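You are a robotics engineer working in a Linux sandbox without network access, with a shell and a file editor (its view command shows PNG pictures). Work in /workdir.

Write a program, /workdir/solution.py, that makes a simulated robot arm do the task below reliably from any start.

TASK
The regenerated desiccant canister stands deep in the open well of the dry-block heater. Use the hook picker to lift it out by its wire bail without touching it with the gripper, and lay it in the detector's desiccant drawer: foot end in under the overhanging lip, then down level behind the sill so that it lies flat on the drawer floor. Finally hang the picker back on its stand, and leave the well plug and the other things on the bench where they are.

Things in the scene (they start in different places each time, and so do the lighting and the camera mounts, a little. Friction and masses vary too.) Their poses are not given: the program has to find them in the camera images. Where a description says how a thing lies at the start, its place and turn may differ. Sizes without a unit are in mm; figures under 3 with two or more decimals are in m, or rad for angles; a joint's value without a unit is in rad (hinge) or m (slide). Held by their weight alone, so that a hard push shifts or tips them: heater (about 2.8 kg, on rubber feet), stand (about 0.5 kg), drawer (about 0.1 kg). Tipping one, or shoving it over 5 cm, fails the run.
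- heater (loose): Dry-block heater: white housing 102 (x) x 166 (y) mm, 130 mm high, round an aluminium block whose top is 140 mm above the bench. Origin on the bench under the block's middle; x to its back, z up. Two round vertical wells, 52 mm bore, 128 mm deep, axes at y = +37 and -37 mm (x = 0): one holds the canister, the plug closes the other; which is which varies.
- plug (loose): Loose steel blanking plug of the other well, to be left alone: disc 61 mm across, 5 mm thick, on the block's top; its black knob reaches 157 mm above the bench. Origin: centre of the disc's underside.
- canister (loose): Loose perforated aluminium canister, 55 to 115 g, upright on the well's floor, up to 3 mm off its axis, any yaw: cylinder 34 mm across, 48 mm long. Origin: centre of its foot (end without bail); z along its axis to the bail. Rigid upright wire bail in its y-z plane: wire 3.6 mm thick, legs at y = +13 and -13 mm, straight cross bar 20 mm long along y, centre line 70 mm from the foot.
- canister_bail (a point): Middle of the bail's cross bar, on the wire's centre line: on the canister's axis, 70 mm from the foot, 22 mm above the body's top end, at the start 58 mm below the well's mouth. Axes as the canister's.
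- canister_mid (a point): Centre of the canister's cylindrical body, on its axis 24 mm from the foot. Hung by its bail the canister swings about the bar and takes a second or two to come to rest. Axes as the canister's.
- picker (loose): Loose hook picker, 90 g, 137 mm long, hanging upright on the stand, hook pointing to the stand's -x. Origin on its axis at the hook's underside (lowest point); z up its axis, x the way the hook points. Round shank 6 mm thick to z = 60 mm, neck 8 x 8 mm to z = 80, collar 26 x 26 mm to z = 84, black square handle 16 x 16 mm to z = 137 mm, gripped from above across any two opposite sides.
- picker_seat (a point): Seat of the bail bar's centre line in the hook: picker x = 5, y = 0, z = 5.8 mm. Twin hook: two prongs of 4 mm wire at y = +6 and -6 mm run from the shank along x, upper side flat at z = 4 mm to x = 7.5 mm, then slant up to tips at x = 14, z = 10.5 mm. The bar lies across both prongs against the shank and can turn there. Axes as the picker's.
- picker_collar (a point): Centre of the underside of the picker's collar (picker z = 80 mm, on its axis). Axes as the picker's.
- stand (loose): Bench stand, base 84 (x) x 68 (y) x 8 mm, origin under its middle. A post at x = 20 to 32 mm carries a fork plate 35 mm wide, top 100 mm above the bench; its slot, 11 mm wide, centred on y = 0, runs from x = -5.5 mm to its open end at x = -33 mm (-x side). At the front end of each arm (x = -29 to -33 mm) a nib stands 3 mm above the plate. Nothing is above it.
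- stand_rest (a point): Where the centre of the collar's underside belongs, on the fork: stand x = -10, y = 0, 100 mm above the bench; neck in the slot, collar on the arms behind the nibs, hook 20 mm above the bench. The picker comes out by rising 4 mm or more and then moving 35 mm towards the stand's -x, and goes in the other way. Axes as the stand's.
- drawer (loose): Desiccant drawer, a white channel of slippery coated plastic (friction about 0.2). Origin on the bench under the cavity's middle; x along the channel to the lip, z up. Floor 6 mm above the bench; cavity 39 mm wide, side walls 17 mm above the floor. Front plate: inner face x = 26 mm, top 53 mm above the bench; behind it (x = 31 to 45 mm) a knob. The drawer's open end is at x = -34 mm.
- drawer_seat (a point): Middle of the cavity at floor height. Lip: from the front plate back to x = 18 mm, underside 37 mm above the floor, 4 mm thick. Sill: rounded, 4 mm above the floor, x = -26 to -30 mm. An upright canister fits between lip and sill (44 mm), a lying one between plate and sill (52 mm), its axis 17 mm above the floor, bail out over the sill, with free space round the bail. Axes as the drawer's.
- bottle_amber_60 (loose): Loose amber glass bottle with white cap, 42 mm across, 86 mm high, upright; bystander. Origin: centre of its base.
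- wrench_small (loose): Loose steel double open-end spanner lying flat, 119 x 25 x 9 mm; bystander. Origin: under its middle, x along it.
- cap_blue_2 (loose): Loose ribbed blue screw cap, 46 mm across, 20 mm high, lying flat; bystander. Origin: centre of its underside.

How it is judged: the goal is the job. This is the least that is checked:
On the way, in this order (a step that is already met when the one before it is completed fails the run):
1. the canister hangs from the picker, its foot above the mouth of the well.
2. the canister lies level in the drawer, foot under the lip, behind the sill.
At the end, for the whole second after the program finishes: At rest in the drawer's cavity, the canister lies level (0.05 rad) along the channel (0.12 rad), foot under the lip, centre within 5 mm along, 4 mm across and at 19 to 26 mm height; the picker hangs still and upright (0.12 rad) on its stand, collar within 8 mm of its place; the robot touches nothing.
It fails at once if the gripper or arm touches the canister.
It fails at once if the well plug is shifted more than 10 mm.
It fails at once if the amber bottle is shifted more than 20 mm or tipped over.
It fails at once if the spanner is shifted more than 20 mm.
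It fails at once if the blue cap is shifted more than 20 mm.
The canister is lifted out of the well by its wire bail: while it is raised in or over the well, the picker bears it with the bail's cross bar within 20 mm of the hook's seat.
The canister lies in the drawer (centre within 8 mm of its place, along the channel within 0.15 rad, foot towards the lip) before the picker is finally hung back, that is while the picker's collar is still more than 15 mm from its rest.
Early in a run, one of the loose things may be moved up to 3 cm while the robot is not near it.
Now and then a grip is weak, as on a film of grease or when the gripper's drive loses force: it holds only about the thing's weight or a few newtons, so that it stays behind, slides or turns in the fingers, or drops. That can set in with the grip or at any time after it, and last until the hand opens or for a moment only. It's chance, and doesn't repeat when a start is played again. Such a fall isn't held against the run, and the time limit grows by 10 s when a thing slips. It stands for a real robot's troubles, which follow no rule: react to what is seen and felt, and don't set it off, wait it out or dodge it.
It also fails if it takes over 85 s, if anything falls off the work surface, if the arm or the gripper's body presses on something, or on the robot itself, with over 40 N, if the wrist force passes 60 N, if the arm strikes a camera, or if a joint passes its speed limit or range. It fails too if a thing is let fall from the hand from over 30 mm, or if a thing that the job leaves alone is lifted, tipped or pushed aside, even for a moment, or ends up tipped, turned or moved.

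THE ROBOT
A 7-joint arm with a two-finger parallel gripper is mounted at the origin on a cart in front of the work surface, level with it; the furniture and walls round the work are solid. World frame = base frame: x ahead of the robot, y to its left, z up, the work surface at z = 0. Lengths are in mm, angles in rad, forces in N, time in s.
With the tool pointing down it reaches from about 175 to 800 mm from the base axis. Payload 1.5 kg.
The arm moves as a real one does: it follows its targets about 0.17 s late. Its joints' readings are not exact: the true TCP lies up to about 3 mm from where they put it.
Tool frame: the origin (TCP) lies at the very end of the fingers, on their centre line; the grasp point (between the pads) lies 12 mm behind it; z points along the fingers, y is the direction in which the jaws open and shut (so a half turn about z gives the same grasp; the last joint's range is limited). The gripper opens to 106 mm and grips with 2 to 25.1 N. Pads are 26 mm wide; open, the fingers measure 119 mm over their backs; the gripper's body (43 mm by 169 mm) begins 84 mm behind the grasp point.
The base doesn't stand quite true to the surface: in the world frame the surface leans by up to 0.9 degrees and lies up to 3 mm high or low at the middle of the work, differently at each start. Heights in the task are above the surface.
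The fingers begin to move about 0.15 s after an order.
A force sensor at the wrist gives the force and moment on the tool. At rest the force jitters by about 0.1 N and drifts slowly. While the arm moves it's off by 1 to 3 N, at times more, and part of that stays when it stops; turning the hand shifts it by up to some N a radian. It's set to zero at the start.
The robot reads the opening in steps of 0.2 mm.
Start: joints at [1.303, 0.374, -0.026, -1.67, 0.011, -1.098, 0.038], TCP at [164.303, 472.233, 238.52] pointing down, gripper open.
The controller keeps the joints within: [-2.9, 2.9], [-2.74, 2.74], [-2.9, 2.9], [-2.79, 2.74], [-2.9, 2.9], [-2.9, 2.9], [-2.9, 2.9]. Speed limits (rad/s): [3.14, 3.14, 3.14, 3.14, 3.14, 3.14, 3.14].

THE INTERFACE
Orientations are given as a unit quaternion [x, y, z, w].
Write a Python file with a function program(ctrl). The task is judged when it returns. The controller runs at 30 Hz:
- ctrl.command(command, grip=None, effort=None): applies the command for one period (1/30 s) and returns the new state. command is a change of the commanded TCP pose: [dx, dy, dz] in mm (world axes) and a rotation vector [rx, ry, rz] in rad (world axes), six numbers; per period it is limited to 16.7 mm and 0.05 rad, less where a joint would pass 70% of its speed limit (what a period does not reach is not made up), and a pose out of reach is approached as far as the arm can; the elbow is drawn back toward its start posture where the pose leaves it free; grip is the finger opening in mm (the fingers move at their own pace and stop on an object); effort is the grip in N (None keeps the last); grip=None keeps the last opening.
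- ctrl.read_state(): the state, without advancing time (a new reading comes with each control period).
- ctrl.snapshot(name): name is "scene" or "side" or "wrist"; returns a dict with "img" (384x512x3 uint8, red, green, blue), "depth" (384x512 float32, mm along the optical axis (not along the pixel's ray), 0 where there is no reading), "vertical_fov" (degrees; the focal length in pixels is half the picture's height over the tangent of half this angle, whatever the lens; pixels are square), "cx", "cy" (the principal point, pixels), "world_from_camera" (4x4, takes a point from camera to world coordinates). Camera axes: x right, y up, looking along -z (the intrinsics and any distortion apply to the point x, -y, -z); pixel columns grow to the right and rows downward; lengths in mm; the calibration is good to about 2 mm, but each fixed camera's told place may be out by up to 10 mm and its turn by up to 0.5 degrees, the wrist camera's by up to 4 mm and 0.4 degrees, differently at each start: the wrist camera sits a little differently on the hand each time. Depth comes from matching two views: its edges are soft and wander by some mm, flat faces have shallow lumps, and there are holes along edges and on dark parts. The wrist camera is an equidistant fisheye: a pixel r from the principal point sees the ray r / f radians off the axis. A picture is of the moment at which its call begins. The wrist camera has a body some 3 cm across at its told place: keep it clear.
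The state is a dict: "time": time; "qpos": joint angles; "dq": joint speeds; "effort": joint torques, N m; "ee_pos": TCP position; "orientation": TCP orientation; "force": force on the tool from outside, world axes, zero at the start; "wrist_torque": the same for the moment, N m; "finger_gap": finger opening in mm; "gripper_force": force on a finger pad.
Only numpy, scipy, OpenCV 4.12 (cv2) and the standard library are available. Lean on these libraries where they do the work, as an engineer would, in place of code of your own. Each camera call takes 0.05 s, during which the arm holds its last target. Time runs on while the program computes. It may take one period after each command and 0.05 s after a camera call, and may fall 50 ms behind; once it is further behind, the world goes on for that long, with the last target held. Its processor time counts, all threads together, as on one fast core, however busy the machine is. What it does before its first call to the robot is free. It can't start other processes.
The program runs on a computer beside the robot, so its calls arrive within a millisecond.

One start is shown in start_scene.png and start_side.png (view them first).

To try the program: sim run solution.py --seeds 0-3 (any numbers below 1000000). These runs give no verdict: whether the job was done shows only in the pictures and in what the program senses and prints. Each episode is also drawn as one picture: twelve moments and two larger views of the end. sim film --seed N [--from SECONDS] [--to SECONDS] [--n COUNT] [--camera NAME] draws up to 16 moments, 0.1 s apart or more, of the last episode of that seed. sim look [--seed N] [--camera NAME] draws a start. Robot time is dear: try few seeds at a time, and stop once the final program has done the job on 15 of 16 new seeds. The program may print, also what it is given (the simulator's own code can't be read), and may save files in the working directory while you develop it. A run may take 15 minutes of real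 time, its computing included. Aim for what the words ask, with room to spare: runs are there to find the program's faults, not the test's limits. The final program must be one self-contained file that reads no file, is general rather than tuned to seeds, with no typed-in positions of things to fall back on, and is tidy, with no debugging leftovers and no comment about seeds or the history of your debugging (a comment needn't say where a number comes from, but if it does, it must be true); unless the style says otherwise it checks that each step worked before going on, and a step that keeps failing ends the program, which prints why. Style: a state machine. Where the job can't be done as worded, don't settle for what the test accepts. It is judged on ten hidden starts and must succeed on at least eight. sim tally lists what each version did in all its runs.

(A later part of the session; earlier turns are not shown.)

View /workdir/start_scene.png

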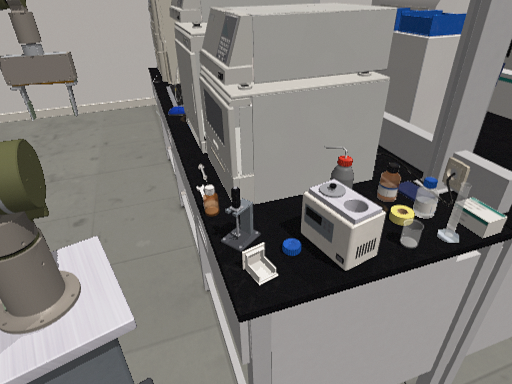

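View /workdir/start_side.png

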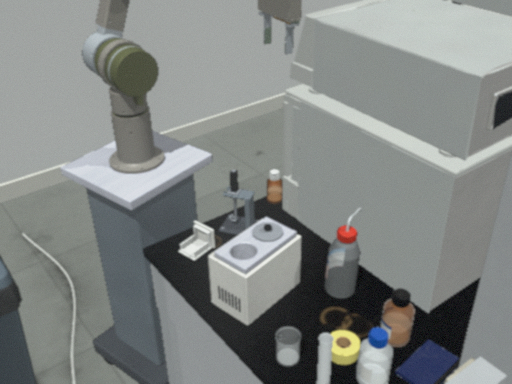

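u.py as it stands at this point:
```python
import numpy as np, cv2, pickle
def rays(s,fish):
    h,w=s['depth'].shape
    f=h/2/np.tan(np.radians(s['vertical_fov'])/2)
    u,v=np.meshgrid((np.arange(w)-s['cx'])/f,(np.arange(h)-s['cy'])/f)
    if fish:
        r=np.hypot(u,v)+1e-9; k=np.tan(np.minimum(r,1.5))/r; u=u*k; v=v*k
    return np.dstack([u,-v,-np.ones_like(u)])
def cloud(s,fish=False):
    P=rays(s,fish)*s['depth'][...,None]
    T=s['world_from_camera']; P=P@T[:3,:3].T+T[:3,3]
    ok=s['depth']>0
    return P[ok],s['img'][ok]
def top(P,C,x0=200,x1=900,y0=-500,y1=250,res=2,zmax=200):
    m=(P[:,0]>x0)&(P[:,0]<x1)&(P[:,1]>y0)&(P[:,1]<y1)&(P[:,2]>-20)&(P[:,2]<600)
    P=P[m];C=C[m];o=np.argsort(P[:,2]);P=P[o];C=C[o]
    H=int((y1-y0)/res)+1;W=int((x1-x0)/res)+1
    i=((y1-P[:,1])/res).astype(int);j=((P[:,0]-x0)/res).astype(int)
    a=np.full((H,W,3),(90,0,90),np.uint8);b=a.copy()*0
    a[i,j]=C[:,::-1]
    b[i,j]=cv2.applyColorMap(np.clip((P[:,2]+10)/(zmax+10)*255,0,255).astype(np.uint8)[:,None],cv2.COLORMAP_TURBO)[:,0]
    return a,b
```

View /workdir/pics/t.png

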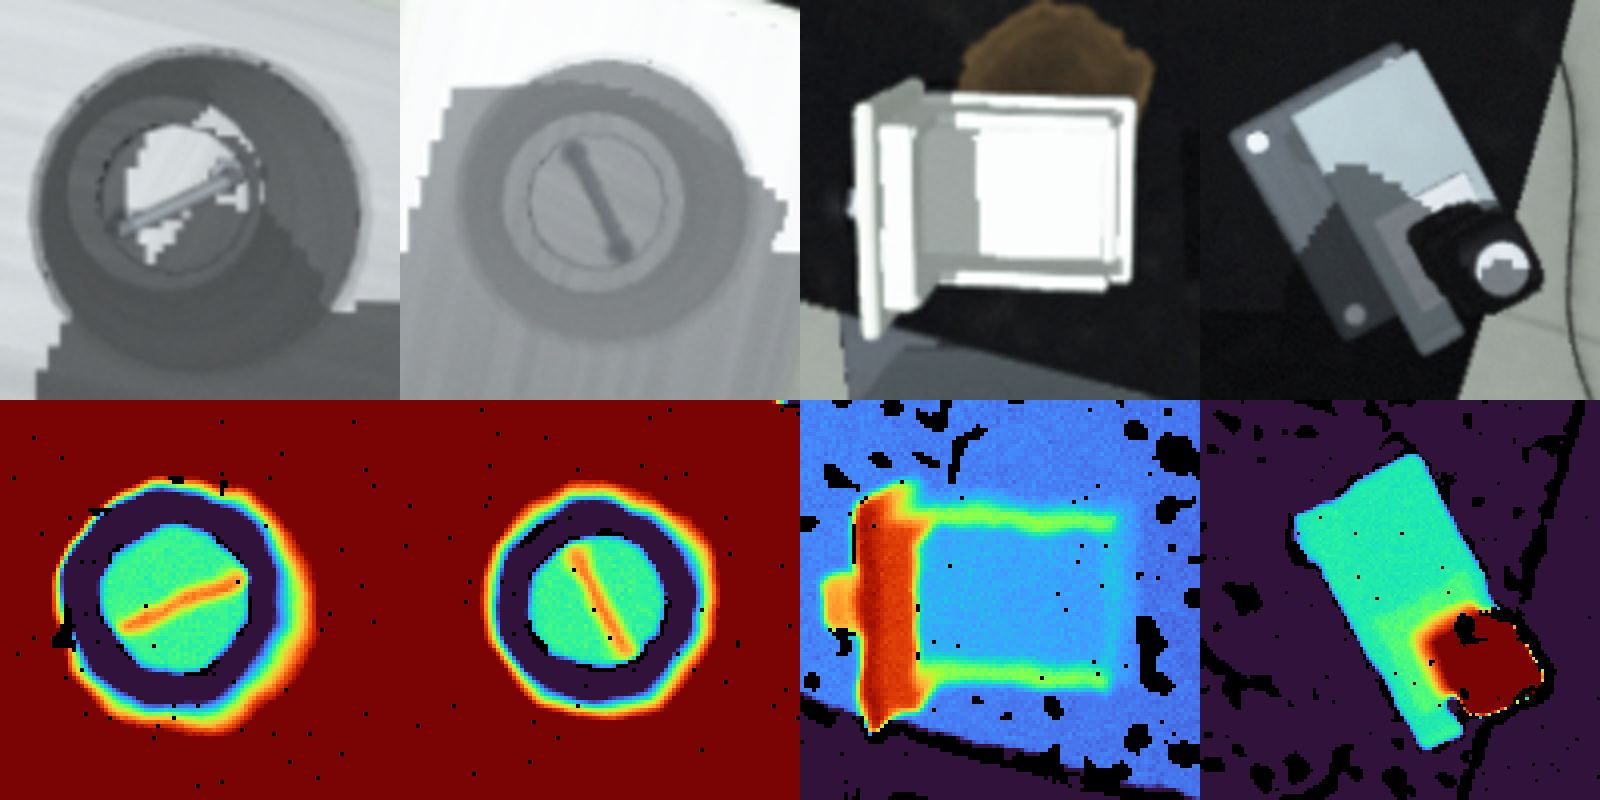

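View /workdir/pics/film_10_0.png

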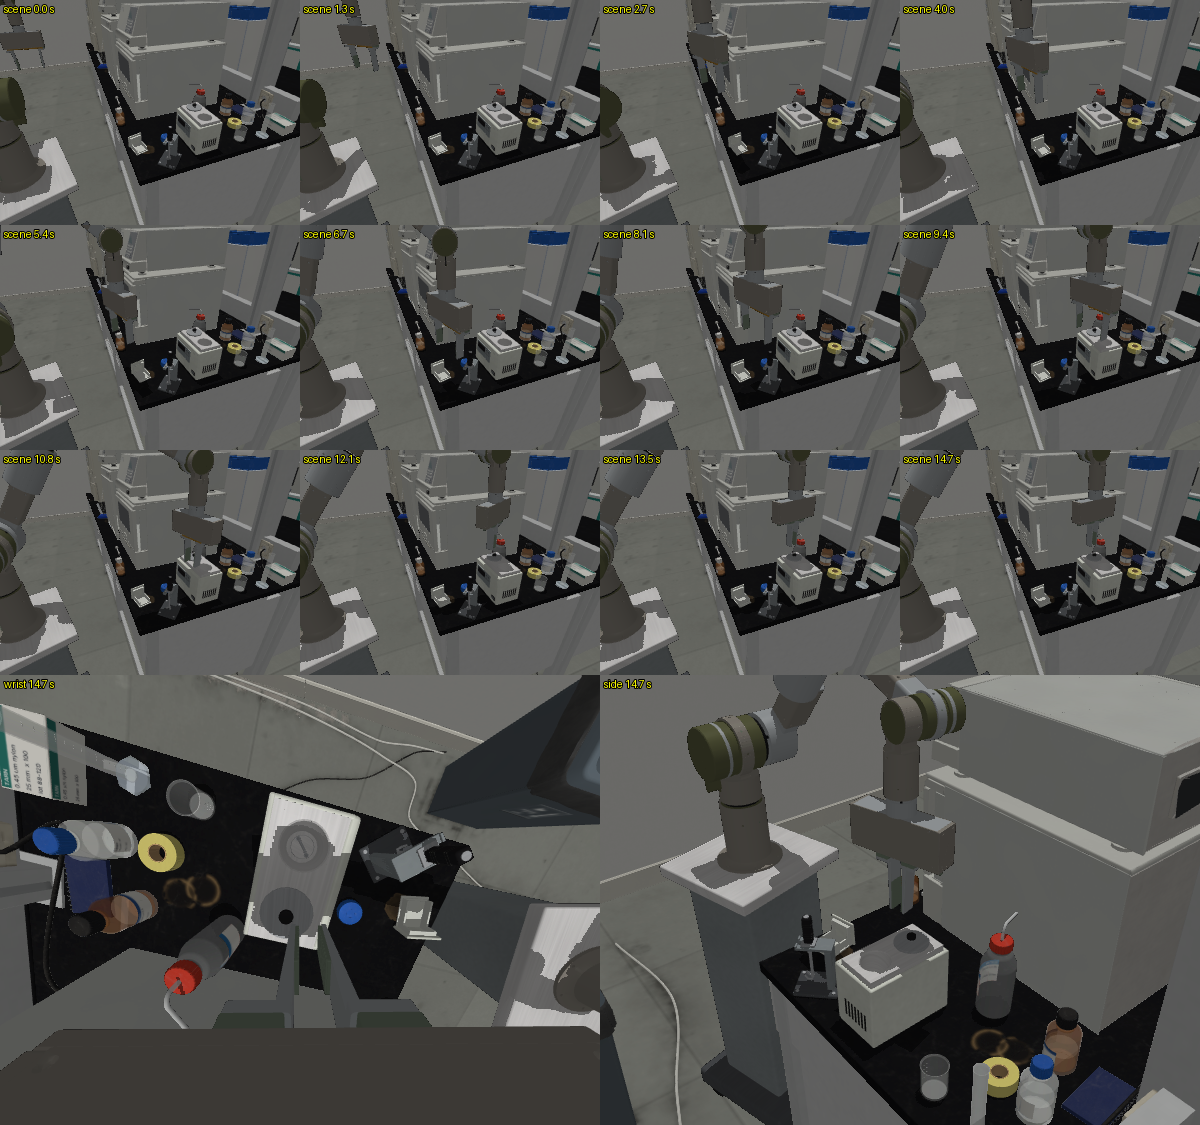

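```bash
cd /workdir; python3 - <<'E'
from u import *
from scipy.spatial.transform import Rotation as R
np.set_printoptions(precision=3,suppress=True,linewidth=150)
ims=[];pl=[]
for k in range(9):
    d=pickle.load(open(f'd/p{k}.pkl','rb'));s=d['state'];w=d['wrist']
    T=np.eye(4);T[:3,:3]=R.from_quat(s['orientation']).as_matrix();T[:3,3]=s['ee_pos']
    X=np.linalg.inv(T)@w['world_from_camera']
    P,C=cloud(w,True);P=(P-T[:3,3])@T[:3,:3]
    m=(np.abs(P[:,0])<30)&(np.abs(P[:,1])<80)&(P[:,2]>-70)&(P[:,2]<20)
    F=P[m]
    a=F[(F[:,1]>0)&(abs(F[:,0])<6)&(F[:,2]>-35)&(F[:,2]<-8)];b=F[(F[:,1]<0)&(abs(F[:,0])<6)&(F[:,2]>-35)&(F[:,2]<-8)]
    print(k,X[:3,3],R.from_matrix(X[:3,:3]).as_rotvec(),w['vertical_fov'],w['cx'],w['cy'],np.median(a[:,1]),np.median(b[:,1]),np.percentile(F[:,2],99),np.percentile(F[:,0],90))
    if k<4:
        ims.append(cv2.resize(np.hstack([w['img'][210:340,100:200,::-1],w['img'][210:340,340:440,::-1]]),None,fx=2.2,fy=2.2,interpolation=cv2.INTER_CUBIC))
        im=np.zeros((700,440,3),np.uint8)
        for p,c in zip(F,C[m]):
            c=np.minimum(c[::-1].astype(int)*2,255)
            im[int((p[2]+70)*3.5),int(220+p[1]*2.7)]=c
            im[350+int((p[2]+70)*3.5),int(220+np.sign(p[1])*110+p[0]*3.5)]=c
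        pl.append(im)
cv2.imwrite('pics/t.png',np.vstack([np.hstack(ims),np.hstack(pl)]))
E
```

View /workdir/pics/t.png

```text
0 [  75.219   -5.954 -152.277] [2.072 2.072 0.291] 65.70646984690485 257.2211012378725 192.70575864739882 53.644560865225095 -51.58774726657654 0.7417626381683555 11.552758424861283
1 [  75.226   -5.973 -152.276] [2.072 2.072 0.291] 65.70646984690485 257.2211012378725 192.70575864739882 50.10305083767262 -55.62223112129645 1.9608268435303773 11.504416812160011
2 [  75.226   -5.985 -152.276] [2.072 2.072 0.291] 65.70646984690485 257.2211012378725 192.70575864739882 53.034095238544886 -52.67052681753474 -0.758383990714826 13.410283343990011
3 [  75.209   -5.922 -152.278] [2.072 2.072 0.291] 65.70646984690485 257.2211012378725 192.70575864739882 53.58909953652922 -52.42202948559381 1.7829967855506923 10.006881793350246
4 [  75.223   -5.913 -152.314] [2.072 2.072 0.291] 65.70646984690485 257.2211012378725 192.70575864739882 52.73386191828794 -52.89677780283825 5.13153584657147 13.88145227777162
5 [  75.216   -5.94  -152.278] [2.072 2.072 0.291] 65.70646984690485 257.2211012378725 192.70575864739882 54.18450572411242 -52.36570261446716 3.745693694675211 15.577471109419102
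6 [  75.19    -5.901 -152.125] [2.072 2.072 0.292] 65.70646984690485 257.2211012378725 192.70575864739882 54.24418481215506 -51.99278495029614 0.17171601662010036 12.689437693248381
7 [  75.243   -5.946 -152.31 ] [2.072 2.072 0.291] 65.70646984690485 257.2211012378725 192.70575864739882 52.24298272638106 -54.01036380624123 3.6935521092912076 12.740253306632548
8 [  75.223   -5.983 -152.273] [2.072 2.072 0.291] 65.70646984690485 257.2211012378725 192.70575864739882 51.617229755972005 -54.57772650780103 2.272634111498061 11.915495919309132
```

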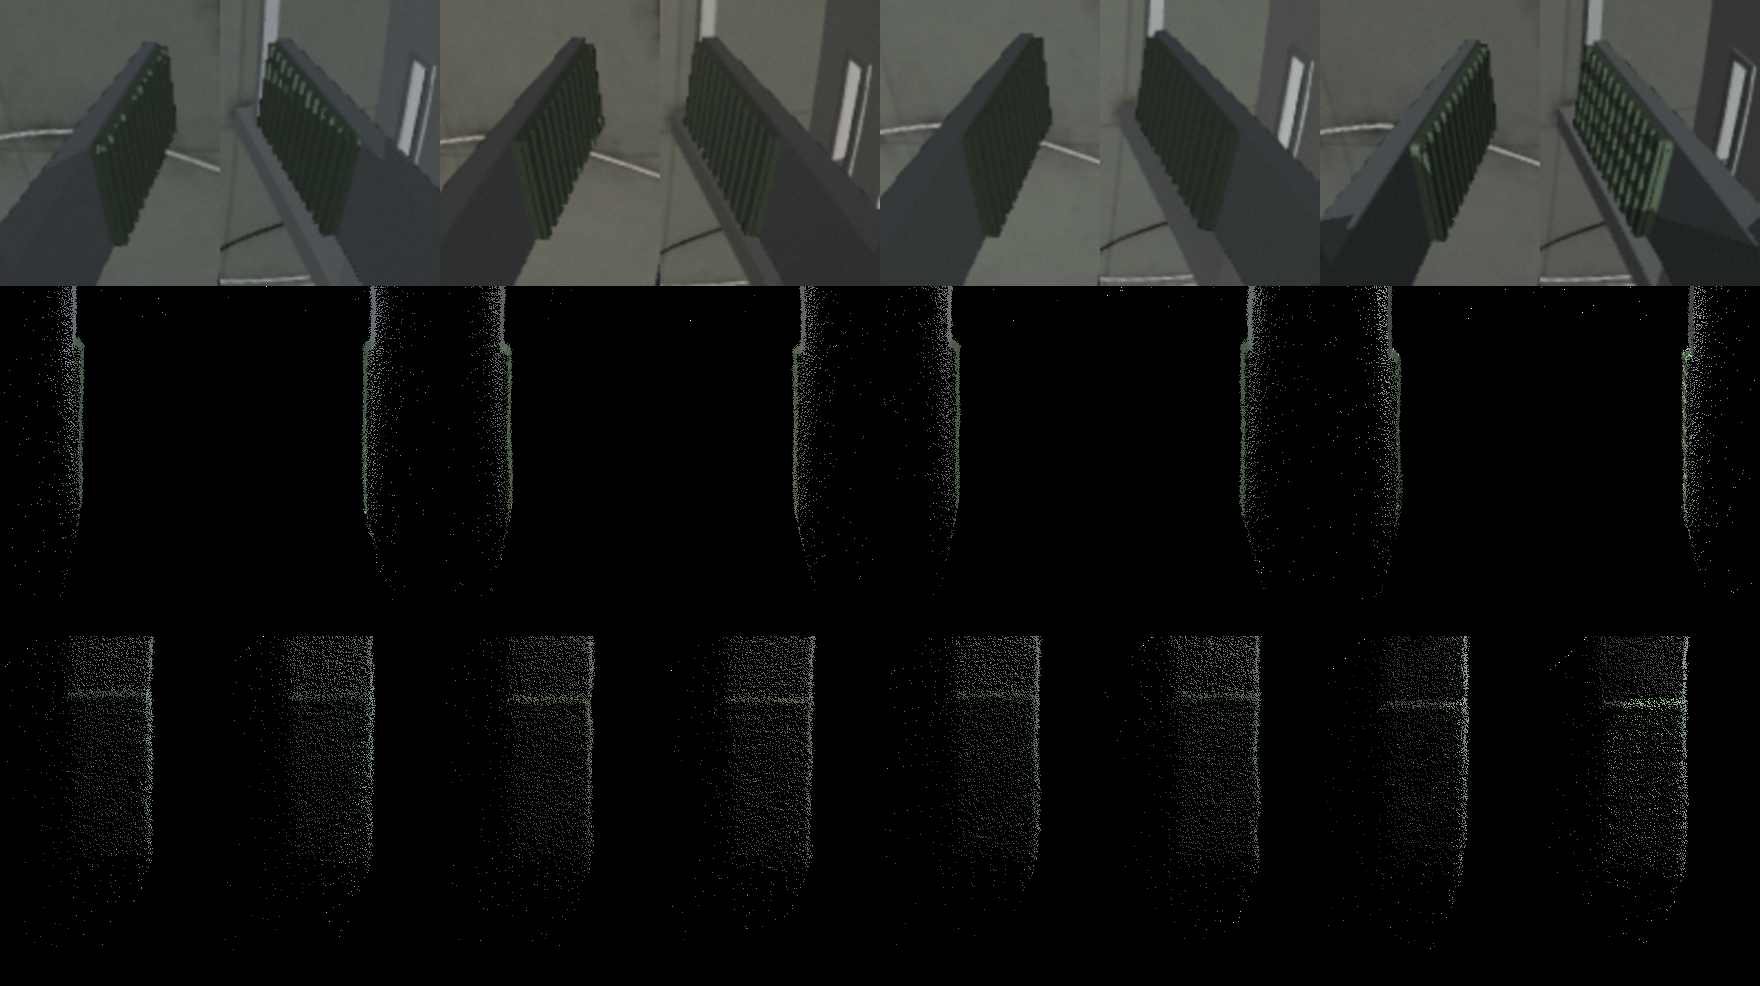

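```bash
cd /workdir; cat > base.py <<'E'
import cv2
import numpy as np
from scipy.spatial.transform import Rotation
cv2.setNumThreads(1)
RATE=30.0
def pose(x=0.,y=0.,z=0.,yaw=0.,pitch=0.,roll=0.):
    T=np.eye(4);T[:3,:3]=Rotation.from_euler('ZYX',[yaw,pitch,roll]).as_matrix();T[:3,3]=x,y,z
    return T
def apply(T,p): return np.asarray(p,float)@T[:3,:3].T+T[:3,3]
inv=np.linalg.inv
def heading(T): return np.arctan2(T[1,0],T[0,0])
def wrap(a): return (a+np.pi)%(2*np.pi)-np.pi
class View:
    def __init__(s,shot,T,fish=True):
        s.img=shot['img'];s.depth=shot['depth'];s.T=T;s.fish=fish
        h,w=s.depth.shape
        s.f=h/2/np.tan(np.radians(shot['vertical_fov'])/2);s.c=np.array([shot['cx'],shot['cy']])
    def grid(s):
        h,w=s.depth.shape
        u,v=np.meshgrid((np.arange(w)-s.c[0])/s.f,(np.arange(h)-s.c[1])/s.f)
        if s.fish:
            r=np.hypot(u,v)+1e-9;k=np.tan(r)/r;u=u*k;v=v*k
        return apply(s.T,np.dstack([u,-v,-np.ones_like(u)])*s.depth[...,None])
    def points(s): return s.grid()[s.depth>0]
    def project(s,P):
        q=apply(inv(s.T),P)*[1,-1,-1];r=np.hypot(q[...,0],q[...,1])+1e-9
        return s.c+q[...,:2]*(s.f*np.arctan2(r,q[...,2])/r)[...,None]
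class HeightMap:
    def __init__(s,P,cell):
        s.cell=cell;s.o=np.array([0,-800.]);s.n=(int(900/cell),int(1600/cell))
        ij=((P[:,:2]-s.o)/cell).astype(int);ok=((ij>0)&(ij<np.array(s.n)-1)).all(1)&(P[:,2]>-30)
        s.z=np.full(s.n,-99,np.float32);np.maximum.at(s.z,tuple(ij[ok].T),P[ok,2].astype(np.float32))
        s.z=np.where(s.z>-99,s.z,cv2.dilate(s.z,np.ones((3,3))))
    def at(s,xy):
        ij=np.clip(((xy-s.o)/s.cell).astype(int),0,np.array(s.n)-1);return s.z[ij[...,0],ij[...,1]]
    def find(s,patches,tol):
        g=np.linspace(0,1,4)
        M=np.array([(x0+(x1-x0)*a,y0+(y1-y0)*b,z) for x0,x1,y0,y1,z in patches for a in g for b in g])
        def best(M,xy,yaws):
            out=[]
            for a in yaws:
                z=s.at(xy[:,None]+apply(pose(yaw=a),M)[:,:2])
                sc=np.where(z>-99,np.clip(2-abs(z-M[:,2])/tol*2,-1,1),0).mean(1);k=sc.argmax();out.append((sc[k],*xy[k],a))
            return max(out)
        anchor=M[:16].mean(0);M=M-[*anchor[:2],0]
        hit=cv2.erode((abs(s.z-anchor[2])<tol).astype(np.uint8),np.ones((2,2)))
        xy=(np.argwhere(hit[::2,::2])*2+.5)*s.cell+s.o
        _,x,y,a=best(M[::3],xy,np.radians(np.arange(0,360,12)))
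        d=np.arange(-3,3.1,.5)*s.cell
        sc,x,y,a=best(M,np.array([(x+i,y+j) for i in d for j in d]),a+np.radians(np.arange(-14,15,2)))
        return pose(x,y,0,a)@pose(*-anchor[:2]),sc
HEATER=[(-8,8,-4,4,140),(-44,-30,-76,76,135),(30,44,-76,76,135),(-44,44,-76,-68,133),(-44,44,68,76,133),(-44,44,-3,3,140),(-80,-70,-76,76,0),(70,80,-76,76,0),(-44,44,-112,-102,0)]
STAND=[(-14,-6,-4,4,157),(8,29,-14,14,100),(8,29,-14,14,100),(-31,-20,9,15,102),(-31,-20,-15,-9,102),(-38,38,23,31,8),(-38,38,-31,-23,8),(37,46,-17,17,6),(-46,-38,-17,17,6)]
DRAWER=[(21,28,-3,3,49),(21,29,-21,21,49),(-24,12,-14,14,6),(-30,12,20.5,21.5,21),(-30,12,-21.5,-20.5,21),(-30,12,27,33,0),(-30,12,-33,-27,0),(36,44,12,25,0),(36,44,-25,-12,0)]
def plane(P):
    r=np.hypot(P[:,0],P[:,1]);P=P[(abs(P[:,2])<25)&(r>300)&(r<800)][::5]
    A=np.c_[P[:,:2],np.ones(len(P))];c=np.array([0,0,np.median(P[:,2])])
    for t in(10,6,3,2,1.5):
        m=abs(A@c-P[:,2])<t;c=np.linalg.lstsq(A[m],P[m,2],rcond=None)[0]
    return pose(z=c[2],pitch=-np.arctan(c[0]),roll=np.arctan(c[1]))
E
python3 - <<'E'
from base import *
import pickle,time
for k in range(9):
    d=pickle.load(open(f'd/p{k}.pkl','rb'));t=time.time()
    P=[View(d[n],d[n]['world_from_camera'],False).points() for n in('scene','side')]
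    P=[apply(inv(plane(p)),p) for p in P]
    H=HeightMap(np.vstack(P),4)
    o=[]
    for m,tol in((HEATER,15),(STAND,15),(DRAWER,10)):
        T,sc=H.find(m,tol);o.append((T[:2,3].round(),round(np.degrees(heading(T))),round(sc,2)))
    print(k,o,round(time.time()-t,2))
E
cat > probe3.py <<'E'
import sys; sys.path.insert(0,'/workdir')
from base import *
import pickle,os
def program(ctrl):
    s=ctrl.read_state(); shots=[]
    def tcp(s):
        T=np.eye(4);T[:3,:3]=Rotation.from_quat(s['orientation']).as_matrix();T[:3,3]=s['ee_pos'];return T
    T=tcp(s);st={'P':T[:3,3],'yaw':heading(T),'Q':Rotation.from_matrix(T[:3,:3])}
    def snap(tag):
        s=ctrl.read_state();w=ctrl.snapshot('wrist');shots.append((tag,s,w));return View(w,w['world_from_camera'])
    def go(p,yaw,T,wait=14,grip=None):
        p0=st['P'].copy();y0=st['yaw'];n=int(T*30)
        for i in range(1,n+wait+1):
            t=min(i/n,1);u=t*t*(3-2*t)
            pp=p0+(np.array(p)-p0)*u; q=Rotation.from_euler('z',y0+(yaw-y0)*u)*Rotation.from_euler('x',np.pi)
            s=ctrl.command(np.r_[pp-st['P'],(q*st['Q'].inv()).as_rotvec()],grip=grip)
            st['P']=pp;st['Q']=q
        st['yaw']=yaw
        if wait: T=tcp(s);st['P']=T[:3,3];st['Q']=Rotation.from_matrix(T[:3,:3])
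    def over(p,z,yaw,T):
        go(apply(pose(p[0],p[1],z,yaw),[-75,-6,0]),yaw,T)
    snap('start')
    d={n:ctrl.snapshot(n) for n in('scene','side')}
    P=[View(d[n],d[n]['world_from_camera'],False).points() for n in('scene','side')]
    H=HeightMap(np.vstack([apply(inv(plane(p)),p) for p in P]),4)
    h,_=H.find(HEATER,15)
    go([300,150,280],0.3,1.2,0)
    c=h[:2,3]*(1-90/np.hypot(*h[:2,3]))
    over(c,270,-.3,1.4)
    P=snap('survey').points();B=plane(P);H=HeightMap(apply(inv(B),P),2)
    r={}
    for n,m,tol in(('h',HEATER,10),('s',STAND,8),('d',DRAWER,6)):
        T,sc=H.find(m,tol);r[n]=B@T;print(n,r[n][:3,3].round(),round(np.degrees(heading(T))),round(sc,2))
    w=min((apply(r['h'],[0,y,0]) for y in(37,-37)),key=lambda p:np.median(H.at(p[:2]+np.random.uniform(-15,15,(30,2)))))
    print('well',w)
    over(w,185,-.3,1.);snap('well')
    y=wrap(heading(r['s']))
    if abs(y+.4)<2.6:
        over(apply(r['s'],[-10,0,0]),190,y,1.+abs(y+.3)*.8);snap('stand')
        go(apply(r['s'],[-10,0,180]),y,.7,grip=40);snap('stand2')
    y2=wrap(heading(r['d'])+np.pi)
    over(r['d'][:2,3],230,y2,1.+abs(y2-st['yaw'])*.8);snap('drawer')
    k=int(h[0,3])*1000+int(-h[1,3])
    print(k);pickle.dump((shots,d,r),open('/workdir/d/r%d.pkl'%k,'wb'))
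E
```

```text
0 [(array([ 618., -230.]), -14, np.float64(0.9)), (array([ 460., -261.]), 32, np.float64(0.55)), (array([ 766., -344.]), 14, np.float64(0.21))] 3.41
1 [(array([ 652., -232.]), 10, np.float64(0.96)), (array([ 762., -130.]), -166, np.float64(0.23)), (array([ 458., -204.]), -48, np.float64(0.41))] 0.83
2 [(array([ 656., -228.]), 4, np.float64(0.98)), (array([ 512., -162.]), 38, np.float64(0.57)), (array([ 399., -214.]), 64, np.float64(0.44))] 0.6
3 [(array([ 556., -124.]), -10, np.float64(0.89)), (array([ 407., -199.]), 60, np.float64(0.61)), (array([421., -54.]), 96, np.float64(0.4))] 0.21
4 [(array([ 608., -236.]), -8, np.float64(0.97)), (array([ 480., -174.]), 90, np.float64(0.45)), (array([441., -35.]), 158, np.float64(0.28))] 0.16
5 [(array([ 628., -238.]), -8, np.float64(0.96)), (array([ 756., -133.]), -172, np.float64(0.31)), (array([ 464., -250.]), 42, np.float64(0.31))] 0.2
6 [(array([ 632., -180.]), 2, np.float64(0.98)), (array([ 405., -191.]), 60, np.float64(0.67)), (array([ 762., -280.]), -34, np.float64(0.26))] 0.39
7 [(array([ 632., -156.]), -4, np.float64(0.85)), (array([ 448., -222.]), 38, np.float64(0.69)), (array([447., -81.]), 58, np.float64(0.19))] 0.27
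8 [(array([ 596., -240.]), 12, np.float64(0.9)), (array([ 460., -252.]), 130, np.float64(0.4)), (array([ 406., -173.]), 60, np.float64(0.36))] 0.4
```

```bash
cd /workdir; sim run probe3.py --seeds 1-8 2>&1 | grep -v -e drawn -e printed; ls d
```

```text
seed 1: ran (14.39 s, 0.39 s of it while the program computed)
  peaks (forces smoothed over 0.04 s; joint_speed as a share of its limit): {'wrist_N': 0.9, 'joint_speed': 0.39}
    h [ 649. -221.   -2.] -170 0.67
    s [ 530. -152.   -1.] 64 0.39
    d [ 488. -265.   -0.] 62 0.42
    well [ 655.37201415 -257.43727682   -2.301058  ]
    656228
seed 2: ran (14.37 s, 0.27 s of it while the program computed)
  peaks (forces smoothed over 0.04 s; joint_speed as a share of its limit): {'wrist_N': 8.55, 'joint_speed': 0.48}
    h [ 549. -125.   -3.] 168 0.59
    s [ 405. -209.   -4.] 70 0.6
    d [449. -47.  -3.] 64 0.18
    well [ 541.30799781 -161.18669053   -3.55254508]
    556124
seed 3: ran (13.83 s, 0.53 s of it while the program computed)
  peaks (forces smoothed over 0.04 s; joint_speed as a share of its limit): {'wrist_N': 0.88, 'joint_speed': 0.38}
    h [ 649. -227.   -1.] 180 0.67
    s [ 504. -168.   -2.] 44 0.13
    d [ 420. -227.   -4.] 70 0.53
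    well [ 648.95805839 -263.98966808   -0.95064796]
    652230
seed 4: ran (14.73 s, 0.53 s of it while the program computed)
  peaks (forces smoothed over 0.04 s; joint_speed as a share of its limit): {'wrist_N': 11.01, 'joint_speed': 0.48}
    h [ 612. -224.   -1.] -10 0.56
    s [ 490. -181.   -0.] 86 0.49
    d [464. -67.   0.] 90 0.44
    well [ 605.55062322 -260.43788565   -1.09309933]
    608230
seed 5: stopped at 10.58 s: the arm or the gripper's body pressed on something with over 40 N (gripper body/arm wrist3 on pump_module_2_c1) (10.58 s, 0.33 s of it while the program computed)
  peaks (forces smoothed over 0.04 s; joint_speed as a share of its limit): {'wrist_N': 41.35, 'joint_speed': 0.41}
    h [ 639. -234.   -8.] 176 0.63
    s [ 524. -140.   -7.] 38 0.26
    d [ 776. -110.   -6.] 136 0.21
    well [ 641.58440107 -197.07253733   -7.63595172]
seed 6: ran (12.0 s, 0.3 s of it while the program computed)
  peaks (forces smoothed over 0.04 s; joint_speed as a share of its limit): {'wrist_N': 0.91, 'joint_speed': 0.39}
    h [ 631. -182.    1.] 176 0.62
    s [ 400. -199.    3.] 70 0.53
    d [491. -27.   3.] -122 0.18
    well [ 633.53849721 -145.08734208    1.28670127]
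    630182
seed 7: ran (13.36 s, 0.33 s of it while the program computed)
  peaks (forces smoothed over 0.04 s; joint_speed as a share of its limit): {'wrist_N': 0.9, 'joint_speed': 0.44}
    h [ 639. -151.   -2.] 174 0.57
    s [ 450. -226.   -4.] 46 0.52
    d [ 427. -100.   -2.] 94 0.68
    well [ 635.13657503 -187.78260561   -2.35090529]
    632158
seed 8: ran (13.95 s, 0.08 s of it while the program computed)
  peaks (forces smoothed over 0.04 s; joint_speed as a share of its limit): {'wrist_N': 0.9, 'joint_speed': 0.44}
    h [ 591. -225.   -2.] -174 0.67
    s [ 467. -250.   -1.] 64 0.59
    d [ 413. -171.   -1.] 70 0.66
    well [ 587.12732581 -188.20145684   -1.81857966]
    596230
8 run
p0.pkl
p1.pkl
p2.pkl
p3.pkl
p4.pkl
p5.pkl
p6.pkl
p7.pkl
p8.pkl
q0.pkl
r556124.pkl
r596230.pkl
r608230.pkl
r630182.pkl
r632158.pkl
r652230.pkl
r656228.pkl
```

```bash
cd /workdir; python3 - <<'E'
from base import *
import pickle,glob
A=[];Bs=[]
for f in sorted(glob.glob('d/r*.pkl'))[:6]:
    shots,d,r=pickle.load(open(f,'rb'))
    w=shots[1][2];P=View(w,w['world_from_camera']).points();B=plane(P);H=HeightMap(apply(inv(B),P),2)
    print(f,B[:3,2],B[2,3])
    z=H.z[150:400,200:430].T[::-1]
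    b=cv2.applyColorMap(np.clip((z+10)/180*255,0,255).astype(np.uint8),cv2.COLORMAP_TURBO);b[z==-99]=0
    A.append(np.vstack([w['img'][...,::-1],cv2.resize(b,(512,471),interpolation=cv2.INTER_NEAREST)]))
cv2.imwrite('pics/t.png',np.vstack([np.hstack(A[:3]),np.hstack(A[3:])]))
E
```

View /workdir/pics/t.png

```text
d/r556124.pkl [-0.00388784 -0.00769363  0.99996285] -4.416982333773683
d/r596230.pkl [0.00549507 0.00361983 0.99997835] 0.7265251281628219
d/r608230.pkl [ 8.93434780e-03 -9.64588818e-05  9.99960083e-01] 4.342439064739243
d/r630182.pkl [ 0.01024834 -0.00619933  0.99992827] 8.679391774022674
d/r632158.pkl [-0.0045311  -0.01251374  0.99991143] -2.8789565067062624
d/r652230.pkl [-0.01552241 -0.00884706  0.99984038] -8.689743197032975
```

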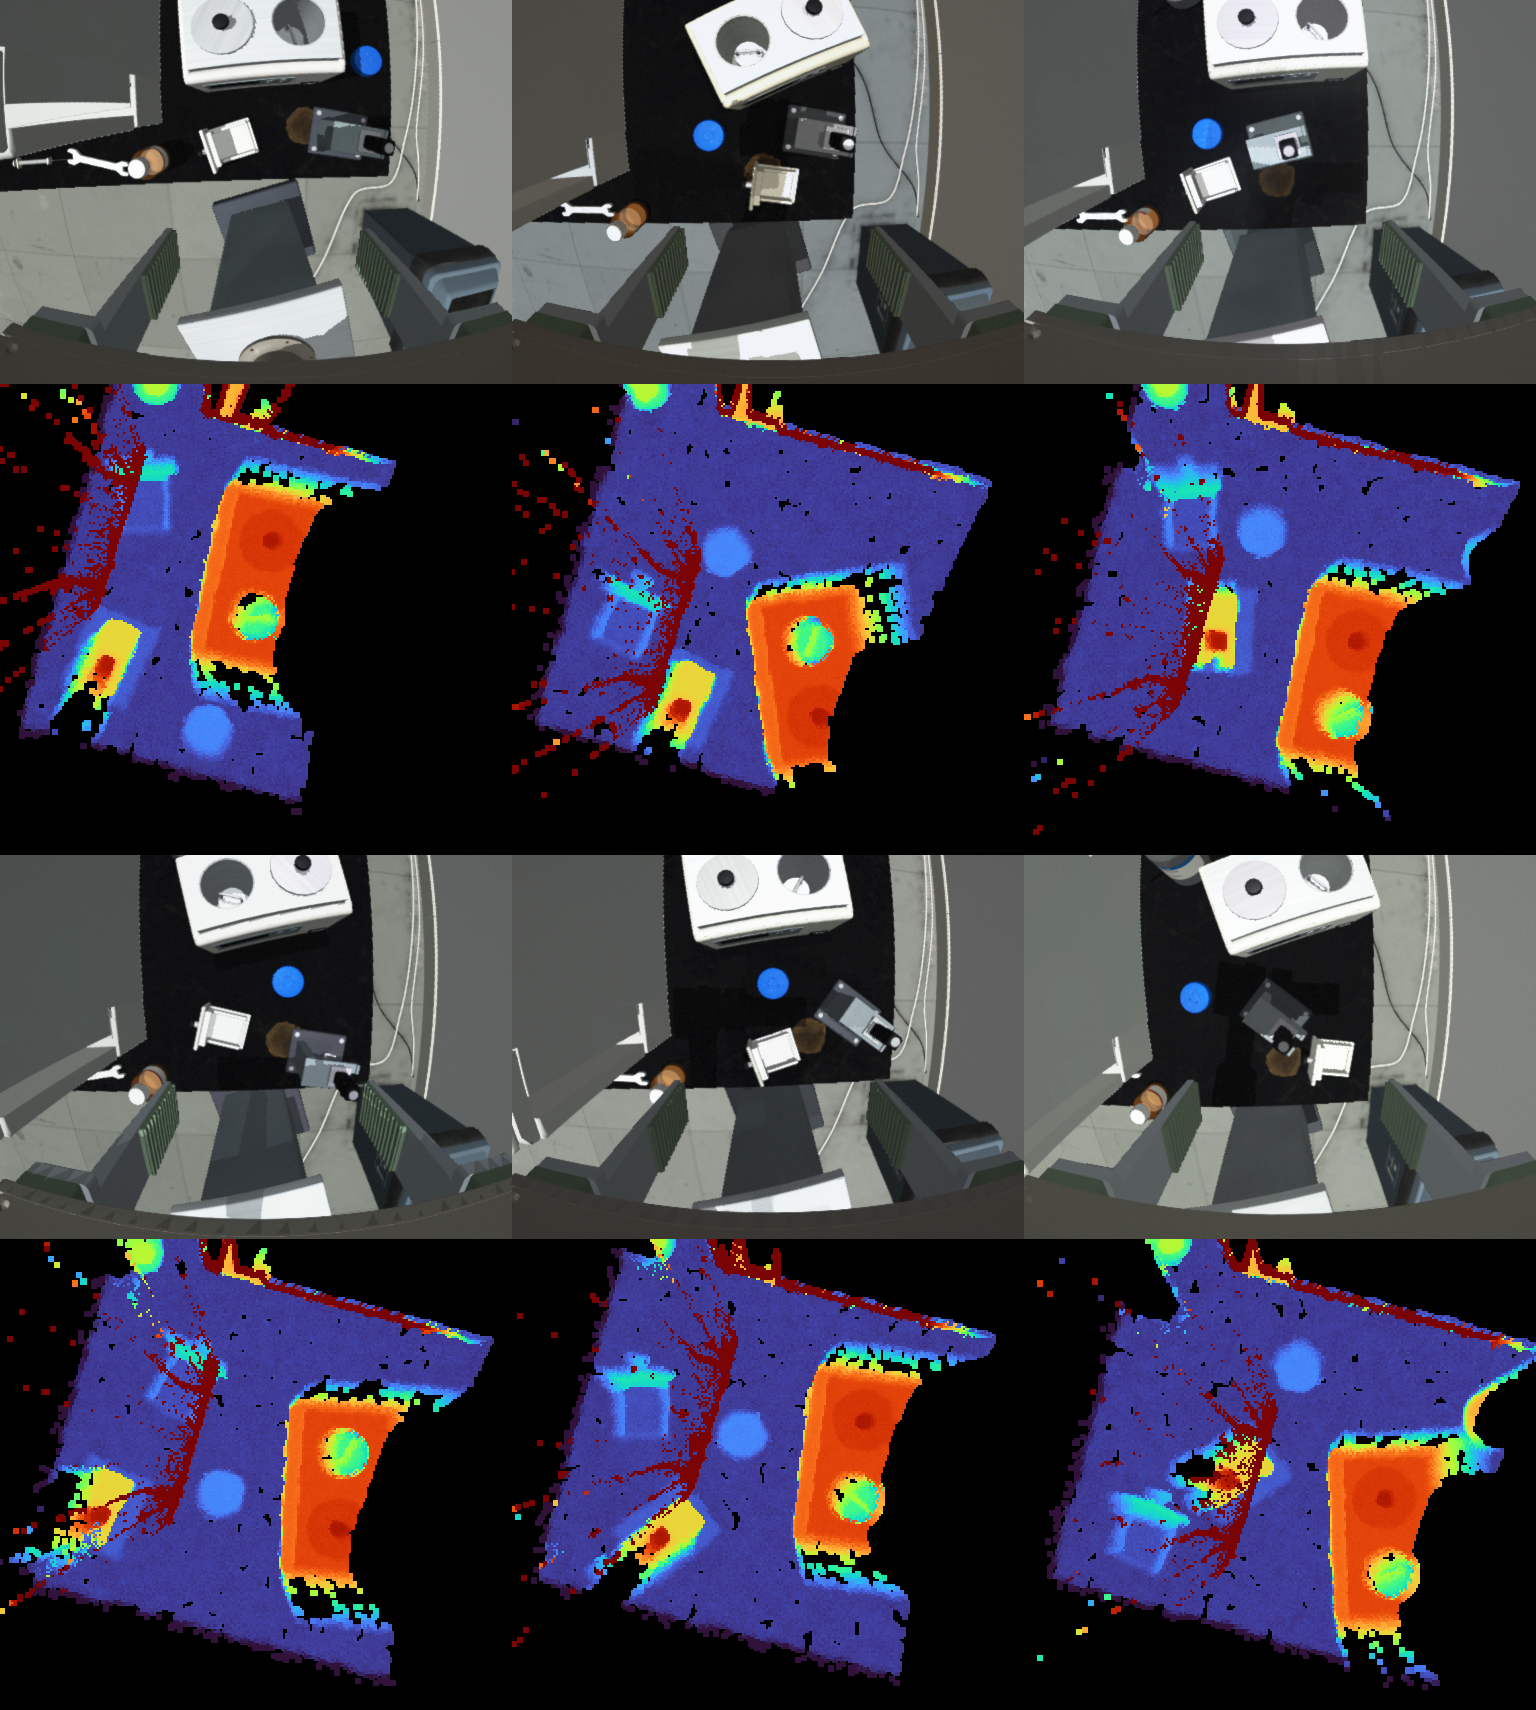

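```bash
cd /workdir; python3 - <<'E'
from base import *
import pickle,glob
rows=[]
for f in sorted(glob.glob('d/r*.pkl')):
    shots,d,r=pickle.load(open(f,'rb'))
    row=[]
    for tag,s,w in shots[2:]:
        v=View(w,w['world_from_camera'])
        if tag=='well':
            p=w['world_from_camera'][:3,3].copy();p[2]=80;rr=50
        elif tag[:5]=='stand': p=apply(r['s'],[0,0,115]);rr=70
        else: p=apply(r['d'],[0,0,20]);rr=50
        c=v.project(p)
        row.append(cv2.resize(cv2.getRectSubPix(w['img'],(2*rr,2*rr),(float(c[0]),float(c[1])))[...,::-1],(280,280),interpolation=cv2.INTER_CUBIC))
    while len(row)<4: row.append(row[0]*0)
    rows.append(np.vstack(row))
cv2.imwrite('pics/t.png',np.hstack(rows))
E
```

View /workdir/pics/t.png

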